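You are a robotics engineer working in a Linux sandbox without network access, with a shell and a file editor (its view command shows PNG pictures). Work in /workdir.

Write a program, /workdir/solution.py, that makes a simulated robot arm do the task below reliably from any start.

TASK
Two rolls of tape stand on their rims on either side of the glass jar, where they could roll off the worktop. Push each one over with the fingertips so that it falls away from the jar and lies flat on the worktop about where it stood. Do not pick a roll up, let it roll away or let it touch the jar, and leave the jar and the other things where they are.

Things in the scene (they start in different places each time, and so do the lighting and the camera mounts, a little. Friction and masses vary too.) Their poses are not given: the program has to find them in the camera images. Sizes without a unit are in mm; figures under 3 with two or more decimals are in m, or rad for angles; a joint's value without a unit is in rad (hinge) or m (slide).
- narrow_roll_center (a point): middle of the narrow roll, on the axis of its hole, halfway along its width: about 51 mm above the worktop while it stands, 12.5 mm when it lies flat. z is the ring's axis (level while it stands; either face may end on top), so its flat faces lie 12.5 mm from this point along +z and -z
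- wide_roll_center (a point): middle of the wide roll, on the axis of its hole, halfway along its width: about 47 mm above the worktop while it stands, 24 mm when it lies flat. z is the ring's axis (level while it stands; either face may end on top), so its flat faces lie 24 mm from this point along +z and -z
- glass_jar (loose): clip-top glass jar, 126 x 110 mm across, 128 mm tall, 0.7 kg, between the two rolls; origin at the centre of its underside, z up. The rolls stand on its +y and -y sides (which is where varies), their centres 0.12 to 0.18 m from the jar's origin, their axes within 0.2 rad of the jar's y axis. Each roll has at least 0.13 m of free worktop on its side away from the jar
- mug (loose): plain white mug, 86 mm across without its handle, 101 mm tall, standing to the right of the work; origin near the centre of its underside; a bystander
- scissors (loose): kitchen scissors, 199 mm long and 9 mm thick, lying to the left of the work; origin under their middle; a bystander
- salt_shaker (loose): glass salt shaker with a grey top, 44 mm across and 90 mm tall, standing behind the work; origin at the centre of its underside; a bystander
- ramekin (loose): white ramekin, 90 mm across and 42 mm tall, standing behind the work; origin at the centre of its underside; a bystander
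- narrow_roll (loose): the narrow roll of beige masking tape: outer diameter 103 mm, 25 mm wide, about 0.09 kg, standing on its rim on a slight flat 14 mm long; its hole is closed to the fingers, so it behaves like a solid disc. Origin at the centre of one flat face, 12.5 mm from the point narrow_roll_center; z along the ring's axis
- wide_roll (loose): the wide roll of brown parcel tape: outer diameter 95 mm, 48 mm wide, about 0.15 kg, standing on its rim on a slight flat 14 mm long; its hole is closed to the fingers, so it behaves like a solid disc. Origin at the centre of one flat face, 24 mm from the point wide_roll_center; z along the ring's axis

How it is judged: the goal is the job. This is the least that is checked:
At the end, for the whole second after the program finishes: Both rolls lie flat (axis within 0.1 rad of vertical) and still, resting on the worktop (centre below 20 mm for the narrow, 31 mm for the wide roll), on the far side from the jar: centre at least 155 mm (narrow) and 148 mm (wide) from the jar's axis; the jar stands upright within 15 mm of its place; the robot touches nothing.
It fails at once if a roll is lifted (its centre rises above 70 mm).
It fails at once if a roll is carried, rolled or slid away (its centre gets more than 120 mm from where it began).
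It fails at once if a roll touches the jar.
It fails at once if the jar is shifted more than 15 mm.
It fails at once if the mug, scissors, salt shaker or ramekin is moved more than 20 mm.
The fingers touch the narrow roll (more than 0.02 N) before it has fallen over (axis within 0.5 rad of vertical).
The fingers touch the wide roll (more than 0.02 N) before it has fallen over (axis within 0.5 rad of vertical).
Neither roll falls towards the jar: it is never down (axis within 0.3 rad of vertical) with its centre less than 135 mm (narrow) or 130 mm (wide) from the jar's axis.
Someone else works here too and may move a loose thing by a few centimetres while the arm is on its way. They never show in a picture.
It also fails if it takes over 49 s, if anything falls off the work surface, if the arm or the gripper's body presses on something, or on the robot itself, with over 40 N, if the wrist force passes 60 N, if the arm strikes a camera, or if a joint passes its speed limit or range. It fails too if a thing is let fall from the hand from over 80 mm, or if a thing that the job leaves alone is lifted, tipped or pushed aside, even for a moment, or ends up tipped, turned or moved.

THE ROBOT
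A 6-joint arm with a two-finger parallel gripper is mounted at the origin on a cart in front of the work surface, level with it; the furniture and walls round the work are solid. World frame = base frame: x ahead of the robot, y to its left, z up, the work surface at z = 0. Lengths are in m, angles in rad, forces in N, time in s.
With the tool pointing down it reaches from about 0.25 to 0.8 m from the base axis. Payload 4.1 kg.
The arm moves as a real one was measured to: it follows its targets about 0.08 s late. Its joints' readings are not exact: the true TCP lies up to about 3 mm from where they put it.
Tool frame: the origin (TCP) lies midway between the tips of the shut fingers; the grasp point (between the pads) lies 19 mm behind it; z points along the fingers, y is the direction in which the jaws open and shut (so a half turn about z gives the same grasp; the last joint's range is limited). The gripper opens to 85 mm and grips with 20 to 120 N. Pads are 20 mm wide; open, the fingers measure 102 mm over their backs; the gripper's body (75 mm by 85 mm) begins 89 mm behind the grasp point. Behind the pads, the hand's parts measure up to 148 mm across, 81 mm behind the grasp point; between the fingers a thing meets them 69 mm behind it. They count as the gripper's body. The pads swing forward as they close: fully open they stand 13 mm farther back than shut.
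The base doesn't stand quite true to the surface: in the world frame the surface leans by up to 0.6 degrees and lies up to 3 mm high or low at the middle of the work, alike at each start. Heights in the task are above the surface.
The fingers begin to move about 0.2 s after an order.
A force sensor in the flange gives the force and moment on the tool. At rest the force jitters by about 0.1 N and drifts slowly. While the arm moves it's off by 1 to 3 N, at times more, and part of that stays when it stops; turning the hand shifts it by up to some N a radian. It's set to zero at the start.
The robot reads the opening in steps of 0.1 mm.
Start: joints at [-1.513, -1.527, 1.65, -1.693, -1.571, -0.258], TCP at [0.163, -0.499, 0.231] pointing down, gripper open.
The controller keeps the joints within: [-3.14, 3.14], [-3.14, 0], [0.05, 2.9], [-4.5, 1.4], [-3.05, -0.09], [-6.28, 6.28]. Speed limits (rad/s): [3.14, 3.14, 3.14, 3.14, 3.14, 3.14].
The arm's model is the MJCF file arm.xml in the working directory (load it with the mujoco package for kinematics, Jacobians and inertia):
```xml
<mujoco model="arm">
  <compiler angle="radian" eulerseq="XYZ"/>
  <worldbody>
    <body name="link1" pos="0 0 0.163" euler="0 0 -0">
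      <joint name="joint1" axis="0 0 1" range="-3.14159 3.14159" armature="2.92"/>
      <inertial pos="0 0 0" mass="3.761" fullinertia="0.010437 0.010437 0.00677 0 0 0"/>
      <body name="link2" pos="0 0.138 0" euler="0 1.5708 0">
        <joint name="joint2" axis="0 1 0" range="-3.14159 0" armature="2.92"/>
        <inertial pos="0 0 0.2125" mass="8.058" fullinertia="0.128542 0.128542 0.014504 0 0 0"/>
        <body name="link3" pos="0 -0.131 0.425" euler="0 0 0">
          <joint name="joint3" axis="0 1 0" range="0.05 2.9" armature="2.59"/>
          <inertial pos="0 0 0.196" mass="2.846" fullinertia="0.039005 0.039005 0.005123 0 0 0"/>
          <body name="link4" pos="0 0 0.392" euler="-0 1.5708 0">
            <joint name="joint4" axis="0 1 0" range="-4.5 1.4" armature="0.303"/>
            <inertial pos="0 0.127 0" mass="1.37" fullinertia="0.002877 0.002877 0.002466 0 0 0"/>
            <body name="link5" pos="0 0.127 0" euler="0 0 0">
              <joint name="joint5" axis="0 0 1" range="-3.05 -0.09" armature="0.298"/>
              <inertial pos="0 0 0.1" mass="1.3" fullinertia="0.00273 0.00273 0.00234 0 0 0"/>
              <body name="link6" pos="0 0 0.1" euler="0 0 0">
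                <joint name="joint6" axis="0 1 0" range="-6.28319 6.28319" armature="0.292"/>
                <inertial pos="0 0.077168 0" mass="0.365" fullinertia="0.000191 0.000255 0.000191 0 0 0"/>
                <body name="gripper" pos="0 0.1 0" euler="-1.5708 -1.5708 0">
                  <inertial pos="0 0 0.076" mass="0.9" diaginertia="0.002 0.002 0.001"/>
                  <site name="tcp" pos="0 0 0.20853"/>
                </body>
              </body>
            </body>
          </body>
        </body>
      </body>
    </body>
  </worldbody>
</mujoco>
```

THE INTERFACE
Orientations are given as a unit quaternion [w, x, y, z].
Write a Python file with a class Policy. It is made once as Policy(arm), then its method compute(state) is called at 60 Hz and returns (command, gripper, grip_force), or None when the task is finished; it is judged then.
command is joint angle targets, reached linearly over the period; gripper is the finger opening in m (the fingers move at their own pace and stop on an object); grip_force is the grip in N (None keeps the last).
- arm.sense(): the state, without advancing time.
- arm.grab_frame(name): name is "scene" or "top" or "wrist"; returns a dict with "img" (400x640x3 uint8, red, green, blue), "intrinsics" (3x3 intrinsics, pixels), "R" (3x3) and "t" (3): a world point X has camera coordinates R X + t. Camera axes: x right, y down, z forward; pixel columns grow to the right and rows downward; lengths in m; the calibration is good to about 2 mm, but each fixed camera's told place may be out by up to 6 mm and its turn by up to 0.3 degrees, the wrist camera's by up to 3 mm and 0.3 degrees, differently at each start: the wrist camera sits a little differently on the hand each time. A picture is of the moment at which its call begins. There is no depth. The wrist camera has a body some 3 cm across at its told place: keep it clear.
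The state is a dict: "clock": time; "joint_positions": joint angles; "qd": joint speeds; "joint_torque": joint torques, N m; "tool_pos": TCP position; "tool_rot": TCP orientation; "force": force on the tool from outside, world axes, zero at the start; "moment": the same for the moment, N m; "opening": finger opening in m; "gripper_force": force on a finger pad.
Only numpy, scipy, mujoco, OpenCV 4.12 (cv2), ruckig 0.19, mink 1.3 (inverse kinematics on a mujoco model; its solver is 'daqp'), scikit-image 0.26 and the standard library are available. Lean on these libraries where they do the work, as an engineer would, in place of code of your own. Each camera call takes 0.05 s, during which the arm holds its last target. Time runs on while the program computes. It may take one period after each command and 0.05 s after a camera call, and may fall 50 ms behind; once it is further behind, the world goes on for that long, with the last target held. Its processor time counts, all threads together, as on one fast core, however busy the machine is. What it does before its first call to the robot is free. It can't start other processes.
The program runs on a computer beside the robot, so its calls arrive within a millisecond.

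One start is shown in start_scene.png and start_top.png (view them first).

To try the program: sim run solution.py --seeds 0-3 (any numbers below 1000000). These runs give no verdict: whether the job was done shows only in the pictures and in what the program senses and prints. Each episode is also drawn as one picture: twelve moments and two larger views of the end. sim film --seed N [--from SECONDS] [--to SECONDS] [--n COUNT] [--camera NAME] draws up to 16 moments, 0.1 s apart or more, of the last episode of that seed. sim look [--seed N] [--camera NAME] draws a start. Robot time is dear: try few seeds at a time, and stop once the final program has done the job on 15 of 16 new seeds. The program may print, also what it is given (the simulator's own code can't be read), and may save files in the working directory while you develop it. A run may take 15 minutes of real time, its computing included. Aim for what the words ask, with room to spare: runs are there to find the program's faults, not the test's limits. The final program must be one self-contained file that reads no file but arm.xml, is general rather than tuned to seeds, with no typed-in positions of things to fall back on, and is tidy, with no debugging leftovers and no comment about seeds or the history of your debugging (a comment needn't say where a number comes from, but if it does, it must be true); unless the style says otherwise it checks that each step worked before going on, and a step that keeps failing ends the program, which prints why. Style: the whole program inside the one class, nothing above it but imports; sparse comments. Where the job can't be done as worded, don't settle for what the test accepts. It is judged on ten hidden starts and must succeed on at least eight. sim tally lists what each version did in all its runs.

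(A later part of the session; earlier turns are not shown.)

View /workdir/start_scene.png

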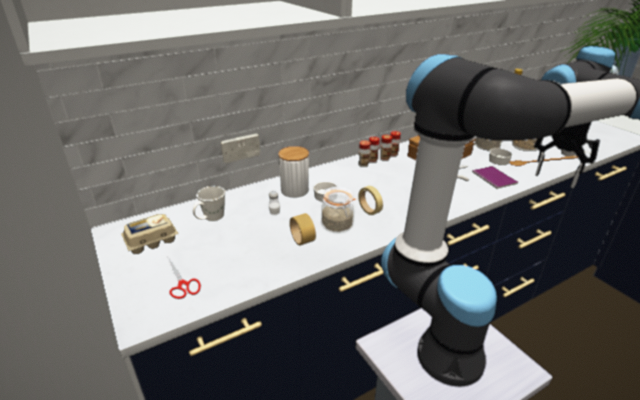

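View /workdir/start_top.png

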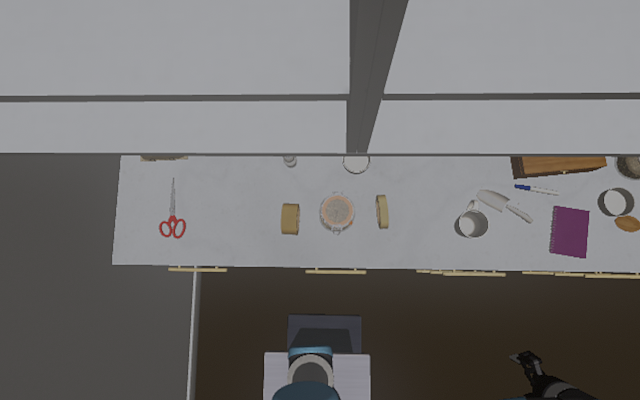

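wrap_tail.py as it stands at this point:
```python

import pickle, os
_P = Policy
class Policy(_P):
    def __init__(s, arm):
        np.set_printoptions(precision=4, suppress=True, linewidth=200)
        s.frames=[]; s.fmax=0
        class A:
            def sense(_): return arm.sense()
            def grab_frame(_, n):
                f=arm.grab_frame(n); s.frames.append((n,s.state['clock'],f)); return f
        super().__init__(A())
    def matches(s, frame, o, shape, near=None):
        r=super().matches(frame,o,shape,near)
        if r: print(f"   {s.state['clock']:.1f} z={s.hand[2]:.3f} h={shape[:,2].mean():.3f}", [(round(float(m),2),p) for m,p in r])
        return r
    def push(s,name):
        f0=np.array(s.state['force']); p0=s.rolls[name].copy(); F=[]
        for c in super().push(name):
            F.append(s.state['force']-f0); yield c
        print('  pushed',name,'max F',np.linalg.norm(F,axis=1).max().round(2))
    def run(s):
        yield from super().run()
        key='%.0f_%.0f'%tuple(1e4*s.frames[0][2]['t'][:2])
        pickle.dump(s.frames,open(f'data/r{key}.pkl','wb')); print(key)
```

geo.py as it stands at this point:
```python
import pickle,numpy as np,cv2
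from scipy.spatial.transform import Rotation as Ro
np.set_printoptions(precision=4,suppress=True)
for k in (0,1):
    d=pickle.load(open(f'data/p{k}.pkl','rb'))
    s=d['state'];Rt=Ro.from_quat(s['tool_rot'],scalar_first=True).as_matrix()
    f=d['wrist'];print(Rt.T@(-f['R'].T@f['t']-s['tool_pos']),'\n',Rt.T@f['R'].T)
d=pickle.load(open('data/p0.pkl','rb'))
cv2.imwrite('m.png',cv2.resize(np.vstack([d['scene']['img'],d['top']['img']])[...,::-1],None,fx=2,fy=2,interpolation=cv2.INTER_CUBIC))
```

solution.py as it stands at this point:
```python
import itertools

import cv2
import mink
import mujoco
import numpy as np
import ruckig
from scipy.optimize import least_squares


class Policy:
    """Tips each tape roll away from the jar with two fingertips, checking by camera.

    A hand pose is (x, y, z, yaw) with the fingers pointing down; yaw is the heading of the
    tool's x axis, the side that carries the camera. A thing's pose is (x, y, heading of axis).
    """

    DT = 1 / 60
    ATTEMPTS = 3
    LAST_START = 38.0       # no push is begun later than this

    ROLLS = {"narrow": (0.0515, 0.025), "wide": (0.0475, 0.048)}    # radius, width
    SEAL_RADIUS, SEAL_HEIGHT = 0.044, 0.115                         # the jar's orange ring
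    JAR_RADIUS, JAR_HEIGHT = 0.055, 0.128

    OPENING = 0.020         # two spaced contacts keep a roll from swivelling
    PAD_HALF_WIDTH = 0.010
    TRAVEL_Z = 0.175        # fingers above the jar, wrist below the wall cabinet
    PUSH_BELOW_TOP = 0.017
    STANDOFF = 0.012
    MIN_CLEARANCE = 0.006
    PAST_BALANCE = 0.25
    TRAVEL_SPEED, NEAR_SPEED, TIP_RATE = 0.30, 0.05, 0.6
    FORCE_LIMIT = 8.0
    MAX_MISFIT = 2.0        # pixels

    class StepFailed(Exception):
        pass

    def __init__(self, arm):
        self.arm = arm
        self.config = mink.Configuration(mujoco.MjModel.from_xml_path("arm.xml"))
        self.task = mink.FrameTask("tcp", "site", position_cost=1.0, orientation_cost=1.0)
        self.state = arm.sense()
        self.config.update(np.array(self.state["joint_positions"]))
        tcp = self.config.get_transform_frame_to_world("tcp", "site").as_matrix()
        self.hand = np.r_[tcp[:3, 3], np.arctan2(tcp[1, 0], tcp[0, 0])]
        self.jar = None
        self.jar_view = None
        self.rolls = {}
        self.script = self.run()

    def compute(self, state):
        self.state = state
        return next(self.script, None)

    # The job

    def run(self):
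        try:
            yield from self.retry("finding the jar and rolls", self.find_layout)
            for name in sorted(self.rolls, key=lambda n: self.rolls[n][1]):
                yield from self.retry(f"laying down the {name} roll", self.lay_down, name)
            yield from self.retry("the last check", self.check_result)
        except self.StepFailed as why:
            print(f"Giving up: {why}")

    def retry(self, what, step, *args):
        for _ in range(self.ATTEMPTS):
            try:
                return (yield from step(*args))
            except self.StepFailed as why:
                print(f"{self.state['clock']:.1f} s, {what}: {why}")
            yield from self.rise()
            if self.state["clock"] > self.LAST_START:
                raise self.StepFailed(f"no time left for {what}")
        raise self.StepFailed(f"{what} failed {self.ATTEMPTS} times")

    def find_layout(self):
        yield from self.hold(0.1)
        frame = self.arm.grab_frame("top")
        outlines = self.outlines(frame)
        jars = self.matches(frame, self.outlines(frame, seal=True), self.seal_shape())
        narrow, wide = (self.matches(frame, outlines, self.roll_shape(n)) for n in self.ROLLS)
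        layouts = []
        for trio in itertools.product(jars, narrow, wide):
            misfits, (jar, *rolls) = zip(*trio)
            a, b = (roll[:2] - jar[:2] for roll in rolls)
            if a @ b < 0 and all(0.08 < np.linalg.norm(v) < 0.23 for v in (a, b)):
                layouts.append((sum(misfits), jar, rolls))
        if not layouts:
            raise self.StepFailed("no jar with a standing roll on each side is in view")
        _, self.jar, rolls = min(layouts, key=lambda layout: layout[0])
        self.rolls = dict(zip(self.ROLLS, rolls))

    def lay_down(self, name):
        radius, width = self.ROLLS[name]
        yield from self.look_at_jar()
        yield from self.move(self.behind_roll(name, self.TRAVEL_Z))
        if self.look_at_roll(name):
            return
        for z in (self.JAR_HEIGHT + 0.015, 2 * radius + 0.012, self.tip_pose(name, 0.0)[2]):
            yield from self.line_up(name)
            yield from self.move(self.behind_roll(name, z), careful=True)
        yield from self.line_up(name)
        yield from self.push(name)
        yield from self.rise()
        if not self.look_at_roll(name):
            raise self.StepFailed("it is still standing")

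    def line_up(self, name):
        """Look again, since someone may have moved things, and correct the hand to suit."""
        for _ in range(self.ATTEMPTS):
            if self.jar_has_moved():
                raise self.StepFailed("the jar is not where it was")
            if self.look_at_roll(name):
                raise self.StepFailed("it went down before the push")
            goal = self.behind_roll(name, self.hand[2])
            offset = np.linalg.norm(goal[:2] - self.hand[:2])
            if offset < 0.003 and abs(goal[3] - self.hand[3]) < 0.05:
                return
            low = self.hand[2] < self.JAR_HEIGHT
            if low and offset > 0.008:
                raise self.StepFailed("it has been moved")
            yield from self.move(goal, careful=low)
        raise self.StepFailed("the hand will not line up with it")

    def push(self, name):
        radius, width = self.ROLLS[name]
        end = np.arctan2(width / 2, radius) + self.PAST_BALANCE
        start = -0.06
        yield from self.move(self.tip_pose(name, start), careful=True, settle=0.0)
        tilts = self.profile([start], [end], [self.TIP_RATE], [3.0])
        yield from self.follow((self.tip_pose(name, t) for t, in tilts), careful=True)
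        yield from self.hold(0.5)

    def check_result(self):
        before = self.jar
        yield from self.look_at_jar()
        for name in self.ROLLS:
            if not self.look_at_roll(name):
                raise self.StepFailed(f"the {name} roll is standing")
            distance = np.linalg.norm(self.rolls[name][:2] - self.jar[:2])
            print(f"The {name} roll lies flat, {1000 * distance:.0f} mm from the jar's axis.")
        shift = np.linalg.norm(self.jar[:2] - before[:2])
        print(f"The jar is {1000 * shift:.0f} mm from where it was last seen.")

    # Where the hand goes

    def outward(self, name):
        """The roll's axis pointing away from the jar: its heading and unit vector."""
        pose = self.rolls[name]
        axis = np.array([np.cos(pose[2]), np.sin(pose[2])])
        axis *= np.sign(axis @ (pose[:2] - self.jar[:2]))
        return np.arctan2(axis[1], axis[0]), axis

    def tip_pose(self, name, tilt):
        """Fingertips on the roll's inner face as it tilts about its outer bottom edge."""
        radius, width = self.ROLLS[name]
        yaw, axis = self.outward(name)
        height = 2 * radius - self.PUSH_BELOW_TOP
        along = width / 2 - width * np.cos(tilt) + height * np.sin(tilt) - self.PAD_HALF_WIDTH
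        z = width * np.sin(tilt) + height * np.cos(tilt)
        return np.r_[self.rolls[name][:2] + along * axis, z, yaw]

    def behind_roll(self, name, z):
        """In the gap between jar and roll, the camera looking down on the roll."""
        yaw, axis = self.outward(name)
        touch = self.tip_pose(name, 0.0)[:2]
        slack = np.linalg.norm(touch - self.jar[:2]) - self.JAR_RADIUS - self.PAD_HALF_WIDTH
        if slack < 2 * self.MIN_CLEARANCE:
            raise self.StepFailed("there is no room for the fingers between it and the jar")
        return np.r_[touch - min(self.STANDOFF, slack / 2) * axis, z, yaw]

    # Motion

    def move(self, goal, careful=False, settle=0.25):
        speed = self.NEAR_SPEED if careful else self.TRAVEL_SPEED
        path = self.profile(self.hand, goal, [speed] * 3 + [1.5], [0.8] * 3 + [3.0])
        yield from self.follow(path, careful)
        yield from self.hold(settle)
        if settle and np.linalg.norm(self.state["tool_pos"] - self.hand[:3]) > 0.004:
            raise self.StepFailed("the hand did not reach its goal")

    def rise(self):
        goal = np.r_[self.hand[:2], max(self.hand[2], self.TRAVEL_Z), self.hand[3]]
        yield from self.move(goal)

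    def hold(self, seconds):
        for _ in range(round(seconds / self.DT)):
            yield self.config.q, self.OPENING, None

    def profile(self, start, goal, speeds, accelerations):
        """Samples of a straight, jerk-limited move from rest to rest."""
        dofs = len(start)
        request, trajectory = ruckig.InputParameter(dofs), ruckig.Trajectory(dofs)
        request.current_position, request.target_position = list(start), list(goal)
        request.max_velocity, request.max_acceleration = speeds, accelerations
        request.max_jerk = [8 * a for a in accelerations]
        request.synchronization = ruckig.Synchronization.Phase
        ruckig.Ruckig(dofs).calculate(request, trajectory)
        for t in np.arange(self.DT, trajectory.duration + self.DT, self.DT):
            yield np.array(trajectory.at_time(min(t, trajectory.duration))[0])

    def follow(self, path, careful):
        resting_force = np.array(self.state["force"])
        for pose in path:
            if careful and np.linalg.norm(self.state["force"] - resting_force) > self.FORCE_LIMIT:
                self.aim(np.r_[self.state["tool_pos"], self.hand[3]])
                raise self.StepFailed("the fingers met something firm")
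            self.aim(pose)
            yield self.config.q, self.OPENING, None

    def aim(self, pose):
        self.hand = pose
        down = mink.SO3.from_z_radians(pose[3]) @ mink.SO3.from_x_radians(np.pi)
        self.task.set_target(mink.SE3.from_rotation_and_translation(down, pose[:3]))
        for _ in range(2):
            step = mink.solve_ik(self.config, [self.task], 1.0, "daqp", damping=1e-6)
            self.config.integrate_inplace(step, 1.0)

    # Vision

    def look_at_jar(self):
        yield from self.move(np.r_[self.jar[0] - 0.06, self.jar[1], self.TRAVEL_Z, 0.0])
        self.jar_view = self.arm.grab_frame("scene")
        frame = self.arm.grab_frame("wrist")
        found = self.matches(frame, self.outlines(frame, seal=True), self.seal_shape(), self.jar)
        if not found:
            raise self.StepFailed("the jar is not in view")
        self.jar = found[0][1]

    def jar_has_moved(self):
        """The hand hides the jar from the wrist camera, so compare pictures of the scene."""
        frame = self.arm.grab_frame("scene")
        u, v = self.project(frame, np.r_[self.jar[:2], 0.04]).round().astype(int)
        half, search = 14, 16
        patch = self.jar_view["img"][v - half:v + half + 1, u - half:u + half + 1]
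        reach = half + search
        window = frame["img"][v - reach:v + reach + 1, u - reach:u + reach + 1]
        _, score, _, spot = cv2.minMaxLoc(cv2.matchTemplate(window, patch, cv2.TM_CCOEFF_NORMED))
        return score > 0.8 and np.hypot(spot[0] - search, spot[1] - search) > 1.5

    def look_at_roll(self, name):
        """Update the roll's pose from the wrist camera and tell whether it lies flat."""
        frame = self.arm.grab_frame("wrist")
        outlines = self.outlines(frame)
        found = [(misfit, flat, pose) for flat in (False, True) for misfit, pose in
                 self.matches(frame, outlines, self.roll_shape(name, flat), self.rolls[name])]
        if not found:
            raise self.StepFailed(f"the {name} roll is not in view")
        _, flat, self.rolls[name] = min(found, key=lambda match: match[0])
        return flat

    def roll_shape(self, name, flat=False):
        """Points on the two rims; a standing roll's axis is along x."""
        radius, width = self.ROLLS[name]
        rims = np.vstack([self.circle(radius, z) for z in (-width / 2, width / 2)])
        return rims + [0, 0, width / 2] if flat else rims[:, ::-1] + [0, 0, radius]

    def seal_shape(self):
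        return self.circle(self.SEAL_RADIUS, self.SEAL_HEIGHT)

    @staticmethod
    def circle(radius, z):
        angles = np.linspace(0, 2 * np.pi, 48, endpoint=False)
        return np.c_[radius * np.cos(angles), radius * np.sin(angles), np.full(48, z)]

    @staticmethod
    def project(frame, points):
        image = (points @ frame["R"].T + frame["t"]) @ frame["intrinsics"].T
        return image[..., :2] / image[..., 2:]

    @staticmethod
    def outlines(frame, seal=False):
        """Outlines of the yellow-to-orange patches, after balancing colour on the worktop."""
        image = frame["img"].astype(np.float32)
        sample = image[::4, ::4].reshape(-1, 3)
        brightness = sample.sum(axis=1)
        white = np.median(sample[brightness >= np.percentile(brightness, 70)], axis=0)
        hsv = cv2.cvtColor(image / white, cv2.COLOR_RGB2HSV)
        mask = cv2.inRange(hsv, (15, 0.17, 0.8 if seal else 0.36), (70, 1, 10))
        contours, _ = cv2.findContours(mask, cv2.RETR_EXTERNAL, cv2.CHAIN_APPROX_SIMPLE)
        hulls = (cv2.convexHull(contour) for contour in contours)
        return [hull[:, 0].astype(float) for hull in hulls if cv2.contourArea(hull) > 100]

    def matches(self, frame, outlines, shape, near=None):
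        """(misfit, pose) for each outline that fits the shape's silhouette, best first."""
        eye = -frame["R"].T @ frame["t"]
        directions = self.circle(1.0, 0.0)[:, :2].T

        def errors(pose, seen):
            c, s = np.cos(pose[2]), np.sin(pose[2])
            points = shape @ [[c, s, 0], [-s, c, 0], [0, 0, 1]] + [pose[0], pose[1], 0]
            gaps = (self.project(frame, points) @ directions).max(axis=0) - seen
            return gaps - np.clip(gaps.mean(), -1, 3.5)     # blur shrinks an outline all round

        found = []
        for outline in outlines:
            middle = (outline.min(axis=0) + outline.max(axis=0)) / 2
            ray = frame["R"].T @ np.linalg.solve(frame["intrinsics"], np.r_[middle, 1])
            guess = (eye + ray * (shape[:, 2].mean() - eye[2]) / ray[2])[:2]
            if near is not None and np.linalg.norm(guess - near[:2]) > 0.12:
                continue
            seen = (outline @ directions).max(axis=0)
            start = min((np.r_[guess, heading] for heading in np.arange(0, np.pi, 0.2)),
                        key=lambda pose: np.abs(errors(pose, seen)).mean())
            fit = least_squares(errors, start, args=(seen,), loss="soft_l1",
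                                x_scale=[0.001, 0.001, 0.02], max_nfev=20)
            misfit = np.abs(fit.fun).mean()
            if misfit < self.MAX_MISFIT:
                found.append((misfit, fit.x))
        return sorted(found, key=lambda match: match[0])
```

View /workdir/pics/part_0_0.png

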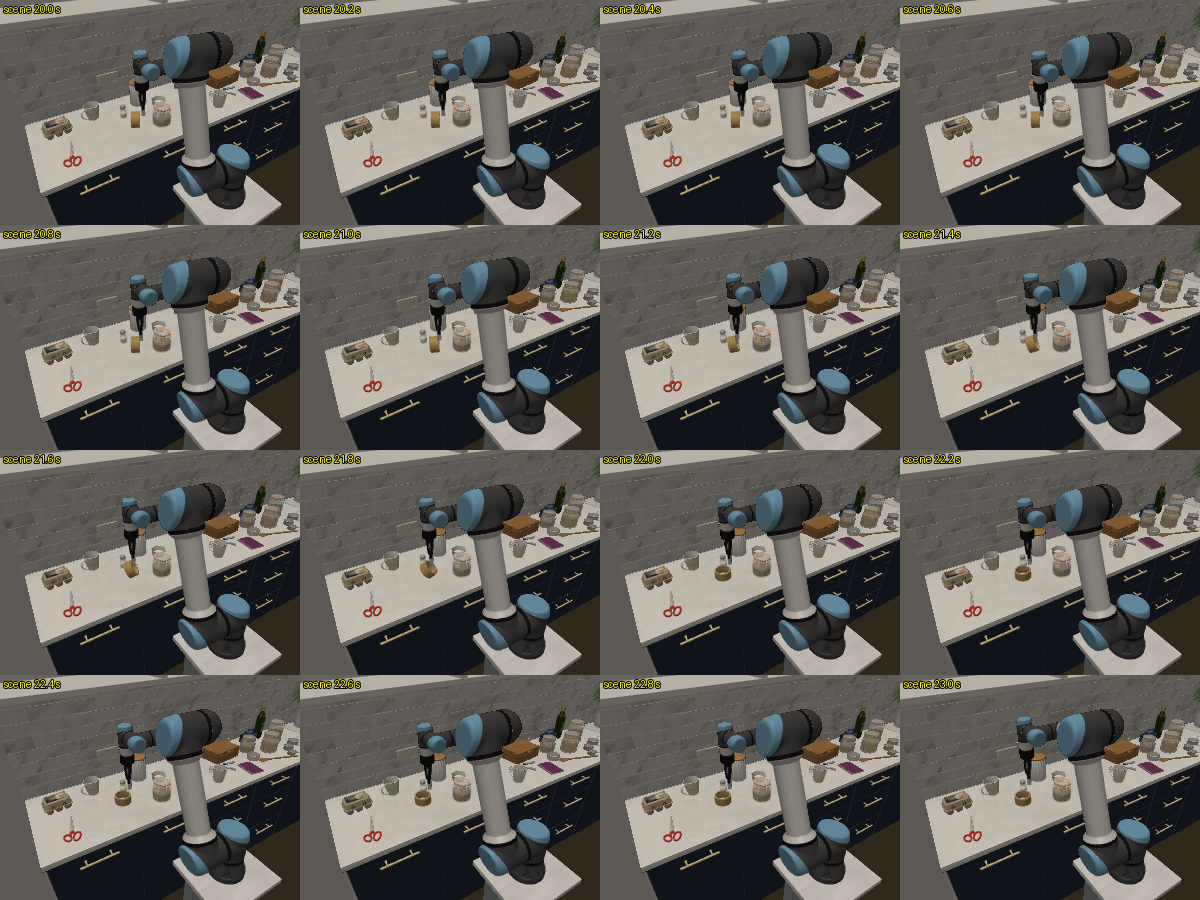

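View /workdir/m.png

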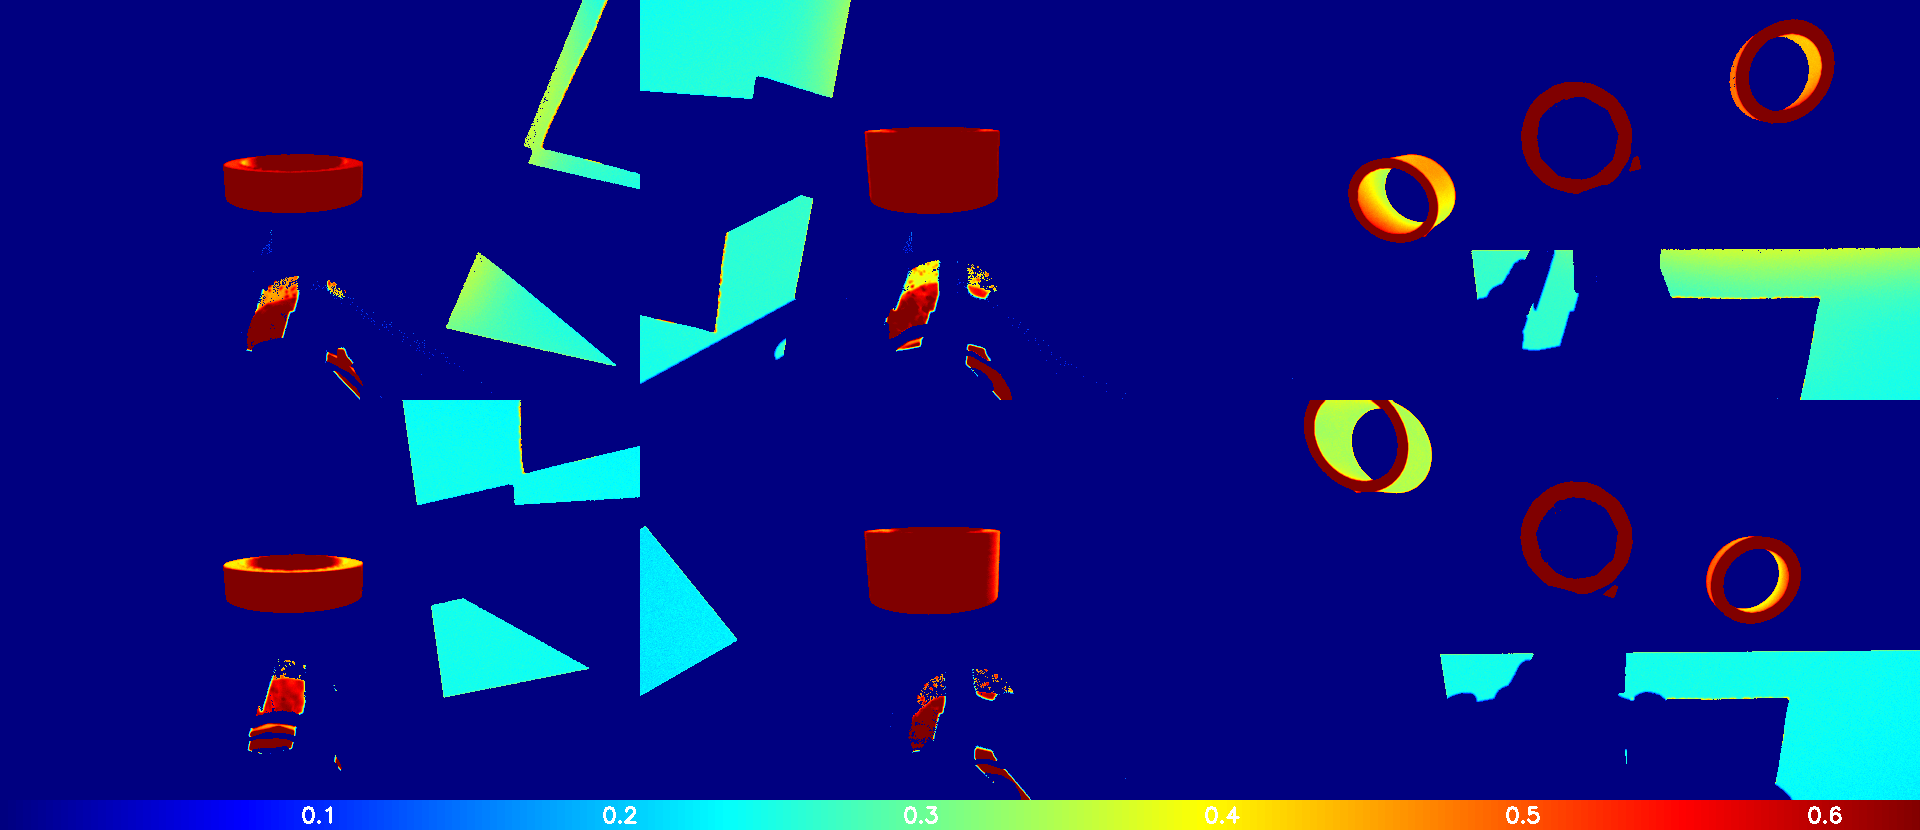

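```bash
cd /workdir; python - <<'E'
s=open('solution.py').read()
def rep(a,b):
    global s
    assert s.count(a)==1,a
    s=s.replace(a,b)
def between(a,b,new):
    global s
    i=s.index(a);j=s.index(b,i);s=s[:i]+new+s[j:]
rep("        self.rolls = {}\n","        self.rolls = {}     # poses while standing\n        self.landed = {}\n")
rep("MIN_CLEARANCE = 0.006","MIN_CLEARANCE = 0.004")
rep("half, search = 14, 16","half, search = 14, 22")
rep('''        outlines = self.outlines(frame)
        jars = self.matches(frame, self.outlines(frame, seal=True), self.seal_shape())
''','''        outlines = self.outlines(frame, [0.4])
        jars = self.matches(frame, self.outlines(frame, [0.8]), self.seal_shape())
''')
rep("self.outlines(frame, seal=True), self.seal_shape(), self.jar","self.outlines(frame, [0.6, 0.8]), self.seal_shape(), self.jar")
between("    def check_result","    # Where the hand",'''    def check_result(self):
        before = self.jar
        yield from self.look_at_jar()
        if np.linalg.norm(self.jar[:2] - before[:2]) > 0.008:
            print("The jar was moved during the last push.")
        for name, landed in self.landed.items():
            travel = landed[:2] - self.rolls[name][:2]
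            if travel @ self.outward(name)[1] < self.ROLLS[name][0]:
                raise self.StepFailed(f"the {name} roll did not fall away from the jar")
            print(f"The {name} roll lies flat, {1000 * np.linalg.norm(travel):.0f} mm from where it "
                  f"stood and {1000 * np.linalg.norm(landed[:2] - self.jar[:2]):.0f} mm from the jar.")

''')
between('''        outlines = self.outlines(frame)
        found''',"    def roll_shape",'''        outlines = self.outlines(frame, [0.25, 0.4])    # a shaded side is as dark as the floor
        found = [(misfit, flat, pose) for flat in (False, True) for misfit, pose in
                 self.matches(frame, outlines, self.roll_shape(name, flat), self.rolls[name])]
        if not found:
            raise self.StepFailed(f"the {name} roll is not in view")
        _, flat, pose = min(found, key=lambda match: match[0])
        (self.landed if flat else self.rolls)[name] = pose
        return flat

''')
between("    def outlines","    def matches",'''    def outlines(frame, brightness_cuts):
        """Outlines of the yellow-to-orange patches, with the worktop taken as white."""
        image = frame["img"].astype(np.float32)
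        sample = image[::4, ::4].reshape(-1, 3)
        brightness = sample.sum(axis=1)
        white = np.median(sample[brightness >= np.percentile(brightness, 70)], axis=0)
        hsv = cv2.cvtColor(image / white, cv2.COLOR_RGB2HSV)
        hulls = []
        for cut in brightness_cuts:
            mask = cv2.medianBlur(cv2.inRange(hsv, (15, 0.17, cut), (70, 1, 10)), 3)
            contours, _ = cv2.findContours(mask, cv2.RETR_EXTERNAL, cv2.CHAIN_APPROX_SIMPLE)
            hulls += [cv2.convexHull(contour) for contour in contours]
        return [hull[:, 0].astype(float) for hull in hulls if cv2.contourArea(hull) > 100]

''')
open('solution.py','w').write(s)
t=open('wrap_tail.py').read()
t=t.replace("""print(f"   {s.state['clock']:.1f} z={s.hand[2]:.3f} h={shape[:,2].mean():.3f}", [(round(float(m),2),p) for m,p in r])""","""print(f"   {s.state['clock']:.1f} z={s.hand[2]:.3f} h={shape[:,2].mean():.3f} {r[0][0]:.2f}", r[0][1], getattr(s,'js',''))""")
t=t.replace("    def push(","""    def jar_has_moved(s):
        o=cv2.minMaxLoc
        def w(a):
            r=o(a); s.js=(round(r[1],2),r[3]); return r
        cv2.minMaxLoc=w
        try: return super().jar_has_moved()
        finally: cv2.minMaxLoc=o
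    def push(""")
open('wrap_tail.py','w').write(t)
E
cat solution.py wrap_tail.py > dev.py; sim run dev.py --seeds 2-6
```

```text
seed 2: ran (27.24 s, 0.09 s of it while the program computed)
  peaks (forces smoothed over 0.04 s; joint_speed as a share of its limit): {'wrist_N': 1.26, 'joint_speed': 0.44}
  printed:
       0.1 z=0.231 h=0.115 0.16 [ 0.5452 -0.0423  1.2138] 
       0.1 z=0.231 h=0.051 0.32 [ 0.4953 -0.1722  1.1117] 
       0.1 z=0.231 h=0.047 0.42 [0.5819 0.1057 1.1827] 
       2.5 z=0.175 h=0.115 0.34 [ 0.5384 -0.0434  1.7545] 
       4.9 z=0.175 h=0.051 0.28 [ 0.489  -0.1697  1.1347] 
       4.9 z=0.175 h=0.051 0.29 [ 0.489  -0.1697  1.1347] (1.0, (22, 22))
       5.6 z=0.175 h=0.051 0.30 [ 0.4888 -0.1697  1.1291] (1.0, (22, 22))
       6.8 z=0.143 h=0.051 0.28 [ 0.4889 -0.1699  1.1352] (1.0, (22, 22))
       7.9 z=0.115 h=0.051 0.38 [ 0.489  -0.1697  1.1352] (1.0, (22, 22))
       9.0 z=0.086 h=0.051 0.34 [ 0.489  -0.1705  1.1329] (1.0, (22, 22))
      pushed narrow max F 2.02
       12.2 z=0.175 h=0.012 0.11 [ 0.4587 -0.2379  1.8562] (1.0, (22, 22))
       14.5 z=0.175 h=0.115 0.30 [ 0.5383 -0.0434  2.9344] (1.0, (22, 22))
       16.3 z=0.175 h=0.047 0.48 [0.5771 0.1034 1.1748] (1.0, (22, 22))
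       16.3 z=0.175 h=0.047 0.50 [0.5772 0.1033 1.1724] (1.0, (22, 22))
       17.0 z=0.175 h=0.047 0.47 [0.5769 0.1033 1.165 ] (1.0, (22, 22))
       18.1 z=0.143 h=0.047 0.35 [0.5772 0.1033 1.1714] (1.0, (22, 22))
       19.4 z=0.107 h=0.047 0.44 [0.5773 0.1032 1.1714] (1.0, (22, 22))
       20.5 z=0.078 h=0.047 0.49 [0.5775 0.1032 1.1699] (1.0, (22, 22))
      pushed wide max F 1.7
       24.1 z=0.175 h=0.024 0.13 [0.6089 0.1724 0.8416] (1.0, (22, 22))
       25.8 z=0.175 h=0.115 0.30 [ 0.5383 -0.0435  0.0546] (1.0, (22, 22))
    The narrow roll lies flat, 74 mm from where it stood and 210 mm from the jar.
    The wide roll lies flat, 76 mm from where it stood and 227 mm from the jar.
    360_6264
seed 3: ran (27.33 s, 0.1 s of it while the program computed)
  peaks (forces smoothed over 0.04 s; joint_speed as a share of its limit): {'wrist_N': 1.26, 'joint_speed': 0.44}
  printed:
       0.1 z=0.231 h=0.115 0.20 [ 0.5325 -0.0594 -5.8394] 
       0.1 z=0.231 h=0.051 0.38 [ 0.5448 -0.2081  1.4902] 
       0.1 z=0.231 h=0.047 0.34 [0.5054 0.0847 1.6183] 
       2.5 z=0.175 h=0.115 0.34 [ 0.5325 -0.0535  2.9442] 
       4.5 z=0.175 h=0.051 0.20 [ 0.5439 -0.2014  1.4896] 
       4.5 z=0.175 h=0.051 0.20 [ 0.5439 -0.2014  1.4896] (1.0, (22, 22))
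       5.3 z=0.175 h=0.051 0.27 [ 0.5439 -0.2011  1.4882] (1.0, (22, 22))
       6.5 z=0.143 h=0.051 0.22 [ 0.5437 -0.2014  1.495 ] (1.0, (22, 22))
       7.6 z=0.115 h=0.051 0.24 [ 0.5438 -0.2016  1.4929] (1.0, (22, 22))
       8.7 z=0.086 h=0.051 0.27 [ 0.5437 -0.2021  1.4898] (1.0, (22, 22))
      pushed narrow max F 1.96
       11.9 z=0.175 h=0.012 0.15 [ 0.5404 -0.2722  2.7582] (1.0, (22, 22))
       13.9 z=0.175 h=0.115 0.32 [ 0.5325 -0.0536  1.7661] (1.0, (22, 22))
       16.0 z=0.175 h=0.047 0.39 [0.5049 0.0914 1.6313] (1.0, (22, 22))
       16.0 z=0.175 h=0.047 0.38 [0.5049 0.0914 1.6307] (1.0, (22, 22))
       16.8 z=0.175 h=0.047 0.32 [0.5051 0.0917 1.6304] (1.0, (22, 22))
       17.9 z=0.143 h=0.047 0.38 [0.5053 0.0918 1.6355] (1.0, (22, 22))
       19.2 z=0.107 h=0.047 0.40 [0.5054 0.0918 1.6314] (1.0, (22, 22))
       20.3 z=0.078 h=0.047 0.38 [0.5057 0.0918 1.6322] (1.0, (22, 22))
      pushed wide max F 1.91
       23.9 z=0.175 h=0.024 0.15 [0.5019 0.165  1.0386] (1.0, (22, 22))
       25.9 z=0.175 h=0.115 0.33 [ 0.5325 -0.0537  1.7661] (1.0, (22, 22))
    The narrow roll lies flat, 70 mm from where it stood and 219 mm from the jar.
    The wide roll lies flat, 73 mm from where it stood and 221 mm from the jar.
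    253_6244
seed 4: ran (27.4 s, 0.1 s of it while the program computed)
  peaks (forces smoothed over 0.04 s; joint_speed as a share of its limit): {'wrist_N': 1.25, 'joint_speed': 0.44}
  printed:
       0.1 z=0.231 h=0.115 0.90 [0.5674 0.0011 8.9233] 
       0.1 z=0.231 h=0.051 0.36 [ 0.5415 -0.1344  1.1819] 
       0.1 z=0.231 h=0.047 0.41 [0.6103 0.1416 1.2934] 
       2.7 z=0.175 h=0.115 0.33 [0.5747 0.0002 2.151 ] 
       5.0 z=0.175 h=0.051 0.35 [ 0.5449 -0.1381  1.1752] 
       5.0 z=0.175 h=0.051 0.33 [ 0.5448 -0.1381  1.1756] (1.0, (22, 22))
       5.7 z=0.175 h=0.051 0.35 [ 0.5449 -0.1382  1.1777] (1.0, (22, 22))
       6.8 z=0.143 h=0.051 0.36 [ 0.5448 -0.1385  1.1797] (1.0, (22, 22))
       7.9 z=0.115 h=0.051 0.37 [ 0.5447 -0.1388  1.1778] (1.0, (22, 22))
       9.1 z=0.086 h=0.051 0.49 [ 0.5447 -0.1392  1.1764] (1.0, (22, 22))
      pushed narrow max F 2.69
       12.3 z=0.175 h=0.012 0.10 [ 0.518  -0.2065  0.3346] (1.0, (22, 22))
       14.5 z=0.175 h=0.115 0.35 [0.5748 0.0001 1.7563] (1.0, (22, 22))
       16.4 z=0.175 h=0.047 0.40 [0.6132 0.1406 1.3   ] (1.0, (22, 22))
       16.4 z=0.175 h=0.047 0.43 [0.6131 0.1405 1.2963] (1.0, (22, 22))
       17.0 z=0.175 h=0.047 0.42 [0.6134 0.1404 1.2981] (1.0, (22, 22))
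       18.2 z=0.143 h=0.047 0.38 [0.6136 0.1404 1.2967] (1.0, (22, 22))
       19.5 z=0.107 h=0.047 0.39 [0.6138 0.1406 1.2986] (1.0, (22, 22))
       20.6 z=0.078 h=0.047 0.51 [0.614  0.1406 1.2994] (1.0, (22, 22))
      pushed wide max F 2.17
       24.2 z=0.175 h=0.024 0.13 [0.6356 0.2127 0.4478] (1.0, (22, 22))
       26.0 z=0.175 h=0.115 0.36 [0.5747 0.0001 1.7563] (1.0, (22, 22))
    The narrow roll lies flat, 72 mm from where it stood and 214 mm from the jar.
    The wide roll lies flat, 75 mm from where it stood and 221 mm from the jar.
    303_6461
seed 5: ran (26.76 s, 0.17 s of it while the program computed)
  peaks (forces smoothed over 0.04 s; joint_speed as a share of its limit): {'wrist_N': 1.21, 'joint_speed': 0.43}
  printed:
       0.1 z=0.231 h=0.115 0.21 [0.5677 0.0592 2.5232] 
       0.1 z=0.231 h=0.051 0.39 [0.5672 0.2168 1.2534] 
       0.1 z=0.231 h=0.047 0.29 [ 0.5245 -0.0801  1.3345] 
       2.9 z=0.175 h=0.115 0.33 [0.5697 0.0586 1.7619] 
       5.1 z=0.175 h=0.047 0.40 [ 0.5215 -0.0811  1.3236] 
       5.1 z=0.175 h=0.047 0.40 [ 0.5215 -0.0811  1.324 ] (1.0, (22, 22))
       6.4 z=0.143 h=0.047 0.31 [ 0.5216 -0.0812  1.3284] (1.0, (22, 22))
       7.6 z=0.107 h=0.047 0.39 [ 0.5214 -0.0816  1.3283] (1.0, (22, 22))
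       8.7 z=0.078 h=0.047 0.33 [ 0.5216 -0.0818  1.3299] (1.0, (22, 22))
      pushed wide max F 1.75
       12.3 z=0.175 h=0.024 0.11 [ 0.507  -0.1585  2.0491] (1.0, (22, 22))
       14.5 z=0.175 h=0.115 0.35 [0.5698 0.0586 2.9397] (1.0, (22, 22))
       16.3 z=0.175 h=0.051 0.40 [0.5673 0.2203 1.2516] (1.0, (22, 22))
       16.3 z=0.175 h=0.051 0.41 [0.5673 0.2203 1.2505] (1.0, (22, 22))
       17.0 z=0.175 h=0.051 0.31 [0.5672 0.2204 1.2488] (1.0, (22, 22))
       18.1 z=0.143 h=0.051 0.28 [0.5675 0.2202 1.2512] (1.0, (22, 22))
       19.2 z=0.115 h=0.051 0.37 [0.5676 0.2201 1.2462] (1.0, (22, 22))
       20.4 z=0.086 h=0.051 0.52 [0.568  0.2204 1.2492] (1.0, (22, 22))
      pushed narrow max F 2.29
       23.6 z=0.175 h=0.012 0.15 [0.5895 0.2836 1.4448] (1.0, (22, 22))
       25.4 z=0.175 h=0.115 0.34 [0.5698 0.0585 2.9397] (1.0, (22, 22))
    The wide roll lies flat, 78 mm from where it stood and 226 mm from the jar.
    The narrow roll lies flat, 67 mm from where it stood and 226 mm from the jar.
    275_6331
seed 6: ran (26.26 s, 0.09 s of it while the program computed)
  peaks (forces smoothed over 0.04 s; joint_speed as a share of its limit): {'wrist_N': 1.27, 'joint_speed': 0.43}
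  printed:
       0.1 z=0.231 h=0.115 0.22 [ 0.5541 -0.035   0.4981] 
       0.1 z=0.231 h=0.051 0.27 [0.5814 0.1245 1.4364] 
       0.1 z=0.231 h=0.047 0.22 [ 0.5499 -0.1948  1.6167] 
       2.5 z=0.175 h=0.115 0.34 [ 0.5543 -0.0335  1.7661] 
       4.5 z=0.175 h=0.047 0.28 [ 0.548  -0.1914  1.6355] 
       4.5 z=0.175 h=0.047 0.28 [ 0.548  -0.1914  1.6355] (1.0, (22, 22))
       5.2 z=0.175 h=0.047 0.38 [ 0.5479 -0.1914  1.63  ] (1.0, (22, 22))
       6.4 z=0.143 h=0.047 0.34 [ 0.5478 -0.1916  1.6359] (1.0, (22, 22))
       7.7 z=0.107 h=0.047 0.35 [ 0.5481 -0.192   1.6329] (1.0, (22, 22))
       8.8 z=0.078 h=0.047 0.39 [ 0.5481 -0.1922  1.6315] (1.0, (22, 22))
      pushed wide max F 2.62
       12.4 z=0.175 h=0.024 0.12 [ 0.5554 -0.2674  0.6067] (1.0, (22, 22))
       14.4 z=0.175 h=0.115 0.35 [ 0.5543 -0.0334  0.0599] (1.0, (22, 22))
       16.3 z=0.175 h=0.051 0.30 [0.5832 0.1269 1.4258] (1.0, (22, 22))
       16.3 z=0.175 h=0.051 0.29 [0.5832 0.1269 1.4253] (1.0, (22, 22))
       17.5 z=0.143 h=0.051 0.33 [0.5835 0.1269 1.4228] (1.0, (22, 22))
       18.6 z=0.115 h=0.051 0.36 [0.5837 0.1268 1.4251] (1.0, (22, 22))
       19.7 z=0.086 h=0.051 0.31 [0.5839 0.1268 1.4261] (1.0, (22, 22))
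      pushed narrow max F 1.8
       23.0 z=0.175 h=0.012 0.12 [0.5935 0.1928 0.0193] (1.0, (22, 22))
       24.9 z=0.175 h=0.115 0.31 [ 0.5543 -0.0336  1.7618] (1.0, (22, 22))
    The wide roll lies flat, 76 mm from where it stood and 234 mm from the jar.
    The narrow roll lies flat, 67 mm from where it stood and 230 mm from the jar.
    -72_6187
seed 2 drawn, picture: /workdir/pics/film_10_2.png
seed 3 drawn, picture: /workdir/pics/film_10_3.png
seed 4 drawn, picture: /workdir/pics/film_10_4.png
seed 5 drawn, picture: /workdir/pics/film_10_5.png
seed 6 drawn, picture: /workdir/pics/film_10_6.png
5 run
```

```bash
cd /workdir; sed -i 's/LAST_START = 38.0       # no push is begun later than this/LAST_RETRY = 37.0       # leaves time for one more push/; s/self.LAST_START/self.LAST_RETRY/' solution.py
cat > inj_tail.py <<'E'

_Q = Policy
class Policy(_Q):
    # first roll: believed 25 mm to one side until the hand is low; second: jar seems to shift once
    def look_at_roll(s, name):
        r=super().look_at_roll(name)
        if not hasattr(s,'a'):
            if s.hand[2]>0.09: s.rolls[name]=s.rolls[name]+[0.025,0,0]
            else: s.a=1
        return r
    def jar_has_moved(s):
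        if s.landed and s.hand[2]<0.12 and not hasattr(s,'b'):
            s.b=1; img=s.jar_view['img']; s.jar_view=dict(s.jar_view,img=np.roll(img,(-3,7),(0,1)))
        return super().jar_has_moved()
E
cat solution.py wrap_tail.py inj_tail.py > inj.py; sim run inj.py --seeds 7
```

```bash
cd /workdir; for s in $(seq 20 49); do sim look --seed $s --camera top; done | sed 's/picture: //' > looks.txt; cat > off3.py <<'E'
import pickle,numpy as np,cv2
from solution import Policy
np.set_printoptions(precision=3,suppress=True)
f0=pickle.load(open('data/p0.pkl','rb'))['top']
for fn in open('looks.txt').read().split():
    P=Policy.__new__(Policy);P.hold=lambda t:iter(())
    class A:
        def grab_frame(s,n): return dict(f0,img=cv2.imread(fn)[...,::-1].copy())
    P.arm=A()
    try:
        list(P.find_layout());print(fn[-11:],P.jar[:2],P.rolls['narrow'],P.rolls['wide'],np.array([np.linalg.norm(r[:2]-P.jar[:2]) for r in P.rolls.values()]))
    except Exception as e: print(fn,repr(e))
E
python off3.py
```

```text
seed 7: ran (42.56 s, 0.09 s of it while the program computed)
  peaks (forces smoothed over 0.04 s; joint_speed as a share of its limit): {'wrist_N': 1.19, 'joint_speed': 0.42}
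  printed:
       0.1 z=0.231 h=0.115 0.25 [0.557  0.0755 2.2741] 
       0.1 z=0.231 h=0.051 0.34 [ 0.5437 -0.0658  1.5471] 
       0.1 z=0.231 h=0.047 0.40 [0.5709 0.2303 1.324 ] 
       2.9 z=0.175 h=0.115 0.32 [0.5578 0.0782 2.9397] 
       5.0 z=0.175 h=0.051 0.21 [ 0.5432 -0.0632  1.5303] 
       5.0 z=0.175 h=0.051 0.21 [ 0.5432 -0.0632  1.5303] (1.0, (22, 22))
       5.9 z=0.175 h=0.051 0.28 [ 0.5437 -0.0633  1.5303] (1.0, (22, 22))
       7.1 z=0.143 h=0.051 0.30 [ 0.5436 -0.0634  1.5281] (1.0, (22, 22))
       8.2 z=0.115 h=0.051 0.23 [ 0.5437 -0.064   1.5325] (1.0, (22, 22))
       9.3 z=0.086 h=0.051 0.28 [ 0.544  -0.0642  1.5309] (1.0, (22, 22))
    9.3 s, laying down the narrow roll: it has been moved
       12.4 z=0.175 h=0.115 0.33 [0.5578 0.0782 2.9364] (1.0, (22, 22))
       14.4 z=0.175 h=0.051 0.26 [ 0.5433 -0.0632  1.5271] (1.0, (22, 22))
       14.4 z=0.175 h=0.051 0.26 [ 0.5433 -0.0632  1.5269] (1.0, (22, 22))
       15.7 z=0.143 h=0.051 0.17 [ 0.5433 -0.0635  1.5294] (1.0, (22, 22))
       16.8 z=0.115 h=0.051 0.26 [ 0.5434 -0.0637  1.5314] (1.0, (22, 22))
       17.9 z=0.086 h=0.051 0.29 [ 0.5435 -0.064   1.5297] (1.0, (22, 22))
      pushed narrow max F 1.94
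       21.1 z=0.175 h=0.012 0.09 [ 0.5408 -0.1348  1.8909] (1.0, (22, 22))
       23.1 z=0.175 h=0.115 0.34 [0.5578 0.0782 2.9364] (1.0, (22, 22))
       25.0 z=0.175 h=0.047 0.33 [0.5711 0.2322 1.3089] (1.0, (22, 22))
       25.0 z=0.175 h=0.047 0.33 [0.5711 0.2322 1.3094] (1.0, (22, 22))
       26.2 z=0.143 h=0.047 0.31 [0.5714 0.232  1.3129] (1.0, (22, 22))
    27.5 s, laying down the wide roll: the jar is not where it was
       30.3 z=0.175 h=0.115 0.34 [0.5578 0.0781 2.9395] (1.0, (15, 25))
       32.1 z=0.175 h=0.047 0.37 [0.5712 0.232  1.3114] (1.0, (15, 25))
       32.1 z=0.175 h=0.047 0.36 [0.5712 0.232  1.311 ] (1.0, (22, 22))
       33.4 z=0.143 h=0.047 0.36 [0.5715 0.232  1.3124] (1.0, (22, 22))
       34.6 z=0.107 h=0.047 0.36 [0.5718 0.2321 1.3097] (1.0, (22, 22))
       35.7 z=0.078 h=0.047 0.36 [0.5718 0.2322 1.3081] (1.0, (22, 22))
      pushed wide max F 1.86
       39.4 z=0.175 h=0.024 0.16 [0.5937 0.3034 0.8491] (1.0, (22, 22))
       41.2 z=0.175 h=0.115 0.33 [0.5578 0.0781 2.9364] (1.0, (22, 22))
    The narrow roll lies flat, 71 mm from where it stood and 214 mm from the jar.
    The wide roll lies flat, 74 mm from where it stood and 228 mm from the jar.
    16_6181
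seed 7 drawn, picture: /workdir/pics/film_11_7.png
1 run
```

```text
/look_7.png [ 0.524 -0.   ] [0.517 0.147 1.765] [ 0.528 -0.151  1.502] [0.148 0.151]
/look_8.png [0.529 0.029] [0.58  0.187 1.124] [ 0.503 -0.114  1.349] [0.165 0.145]
/look_9.png [ 0.507 -0.065] [0.494 0.099 1.772] [ 0.492 -0.213  1.453] [0.165 0.148]
look_10.png [0.552 0.041] [ 0.515 -0.091  1.181] [0.596 0.187 1.242] [0.138 0.152]
look_11.png [ 0.534 -0.033] [ 0.536 -0.169  1.392] [0.536 0.113 1.515] [0.136 0.146]
look_12.png [ 0.521 -0.089] [ 0.487 -0.228  1.566] [0.519 0.051 1.617] [0.143 0.139]
look_13.png [ 0.529 -0.048] [0.516 0.107 1.564] [ 0.544 -0.204  1.623] [0.156 0.157]
look_14.png [ 0.555 -0.025] [ 0.523 -0.15   1.292] [0.588 0.122 1.305] [0.13 0.15]
look_15.png [0.549 0.087] [ 0.512 -0.041  1.468] [0.574 0.23  1.439] [0.133 0.146]
look_16.png [ 0.495 -0.006] [ 0.446 -0.144  1.369] [0.5   0.13  1.442] [0.147 0.136]
look_17.png [ 0.532 -0.023] [0.533 0.138 1.44 ] [ 0.528 -0.172  1.644] [0.161 0.149]
look_18.png [ 0.557 -0.081] [ 0.566 -0.223  1.397] [0.57  0.054 1.724] [0.143 0.136]
look_19.png [0.513 0.02 ] [0.539 0.184 1.504] [ 0.503 -0.131  1.476] [0.166 0.152]
look_20.png [ 0.508 -0.002] [ 0.469 -0.138  1.41 ] [0.527 0.135 1.227] [0.141 0.139]
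look_21.png [0.518 0.068] [0.502 0.231 1.837] [ 0.536 -0.072  1.739] [0.163 0.142]
look_22.png [ 0.523 -0.007] [0.468 0.131 1.998] [ 0.565 -0.144  1.702] [0.149 0.143]
look_23.png [ 0.508 -0.036] [ 0.483 -0.182  1.645] [0.518 0.107 1.463] [0.148 0.143]
look_24.png [0.534 0.024] [ 0.529 -0.122  1.492] [0.512 0.167 1.744] [0.147 0.144]
look_25.png [ 0.519 -0.058] [0.521 0.089 1.64 ] [ 0.517 -0.213  1.474] [0.147 0.155]
look_26.png [ 0.545 -0.008] [0.564 0.151 1.332] [ 0.542 -0.157  1.515] [0.16 0.15]
look_27.png [0.536 0.019] [0.593 0.174 1.19 ] [ 0.488 -0.12   1.096] [0.165 0.147]
look_28.png [0.538 0.051] [0.518 0.203 1.803] [ 0.557 -0.096  1.894] [0.154 0.148]
look_29.png [0.532 0.011] [ 0.489 -0.122  1.513] [0.539 0.169 1.587] [0.139 0.159]
look_30.png [ 0.547 -0.097] [ 0.57  -0.236  1.695] [0.521 0.039 1.966] [0.141 0.138]
look_31.png [ 0.513 -0.063] [ 0.556 -0.193  1.776] [0.454 0.078 1.829] [0.137 0.153]
look_32.png [0.523 0.005] [0.489 0.165 1.818] [ 0.548 -0.138  1.873] [0.164 0.145]
look_33.png [ 0.567 -0.102] [ 0.574 -0.239  1.75 ] [0.569 0.036 1.636] [0.138 0.138]
look_34.png [0.55  0.034] [ 0.516 -0.11   1.471] [0.602 0.167 1.45 ] [0.147 0.144]
look_35.png [0.513 0.008] [0.496 0.171 1.72 ] [ 0.537 -0.142  1.523] [0.164 0.152]
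look_36.png [0.524 0.006] [ 0.527 -0.141  1.808] [0.522 0.141 1.653] [0.147 0.135]
```

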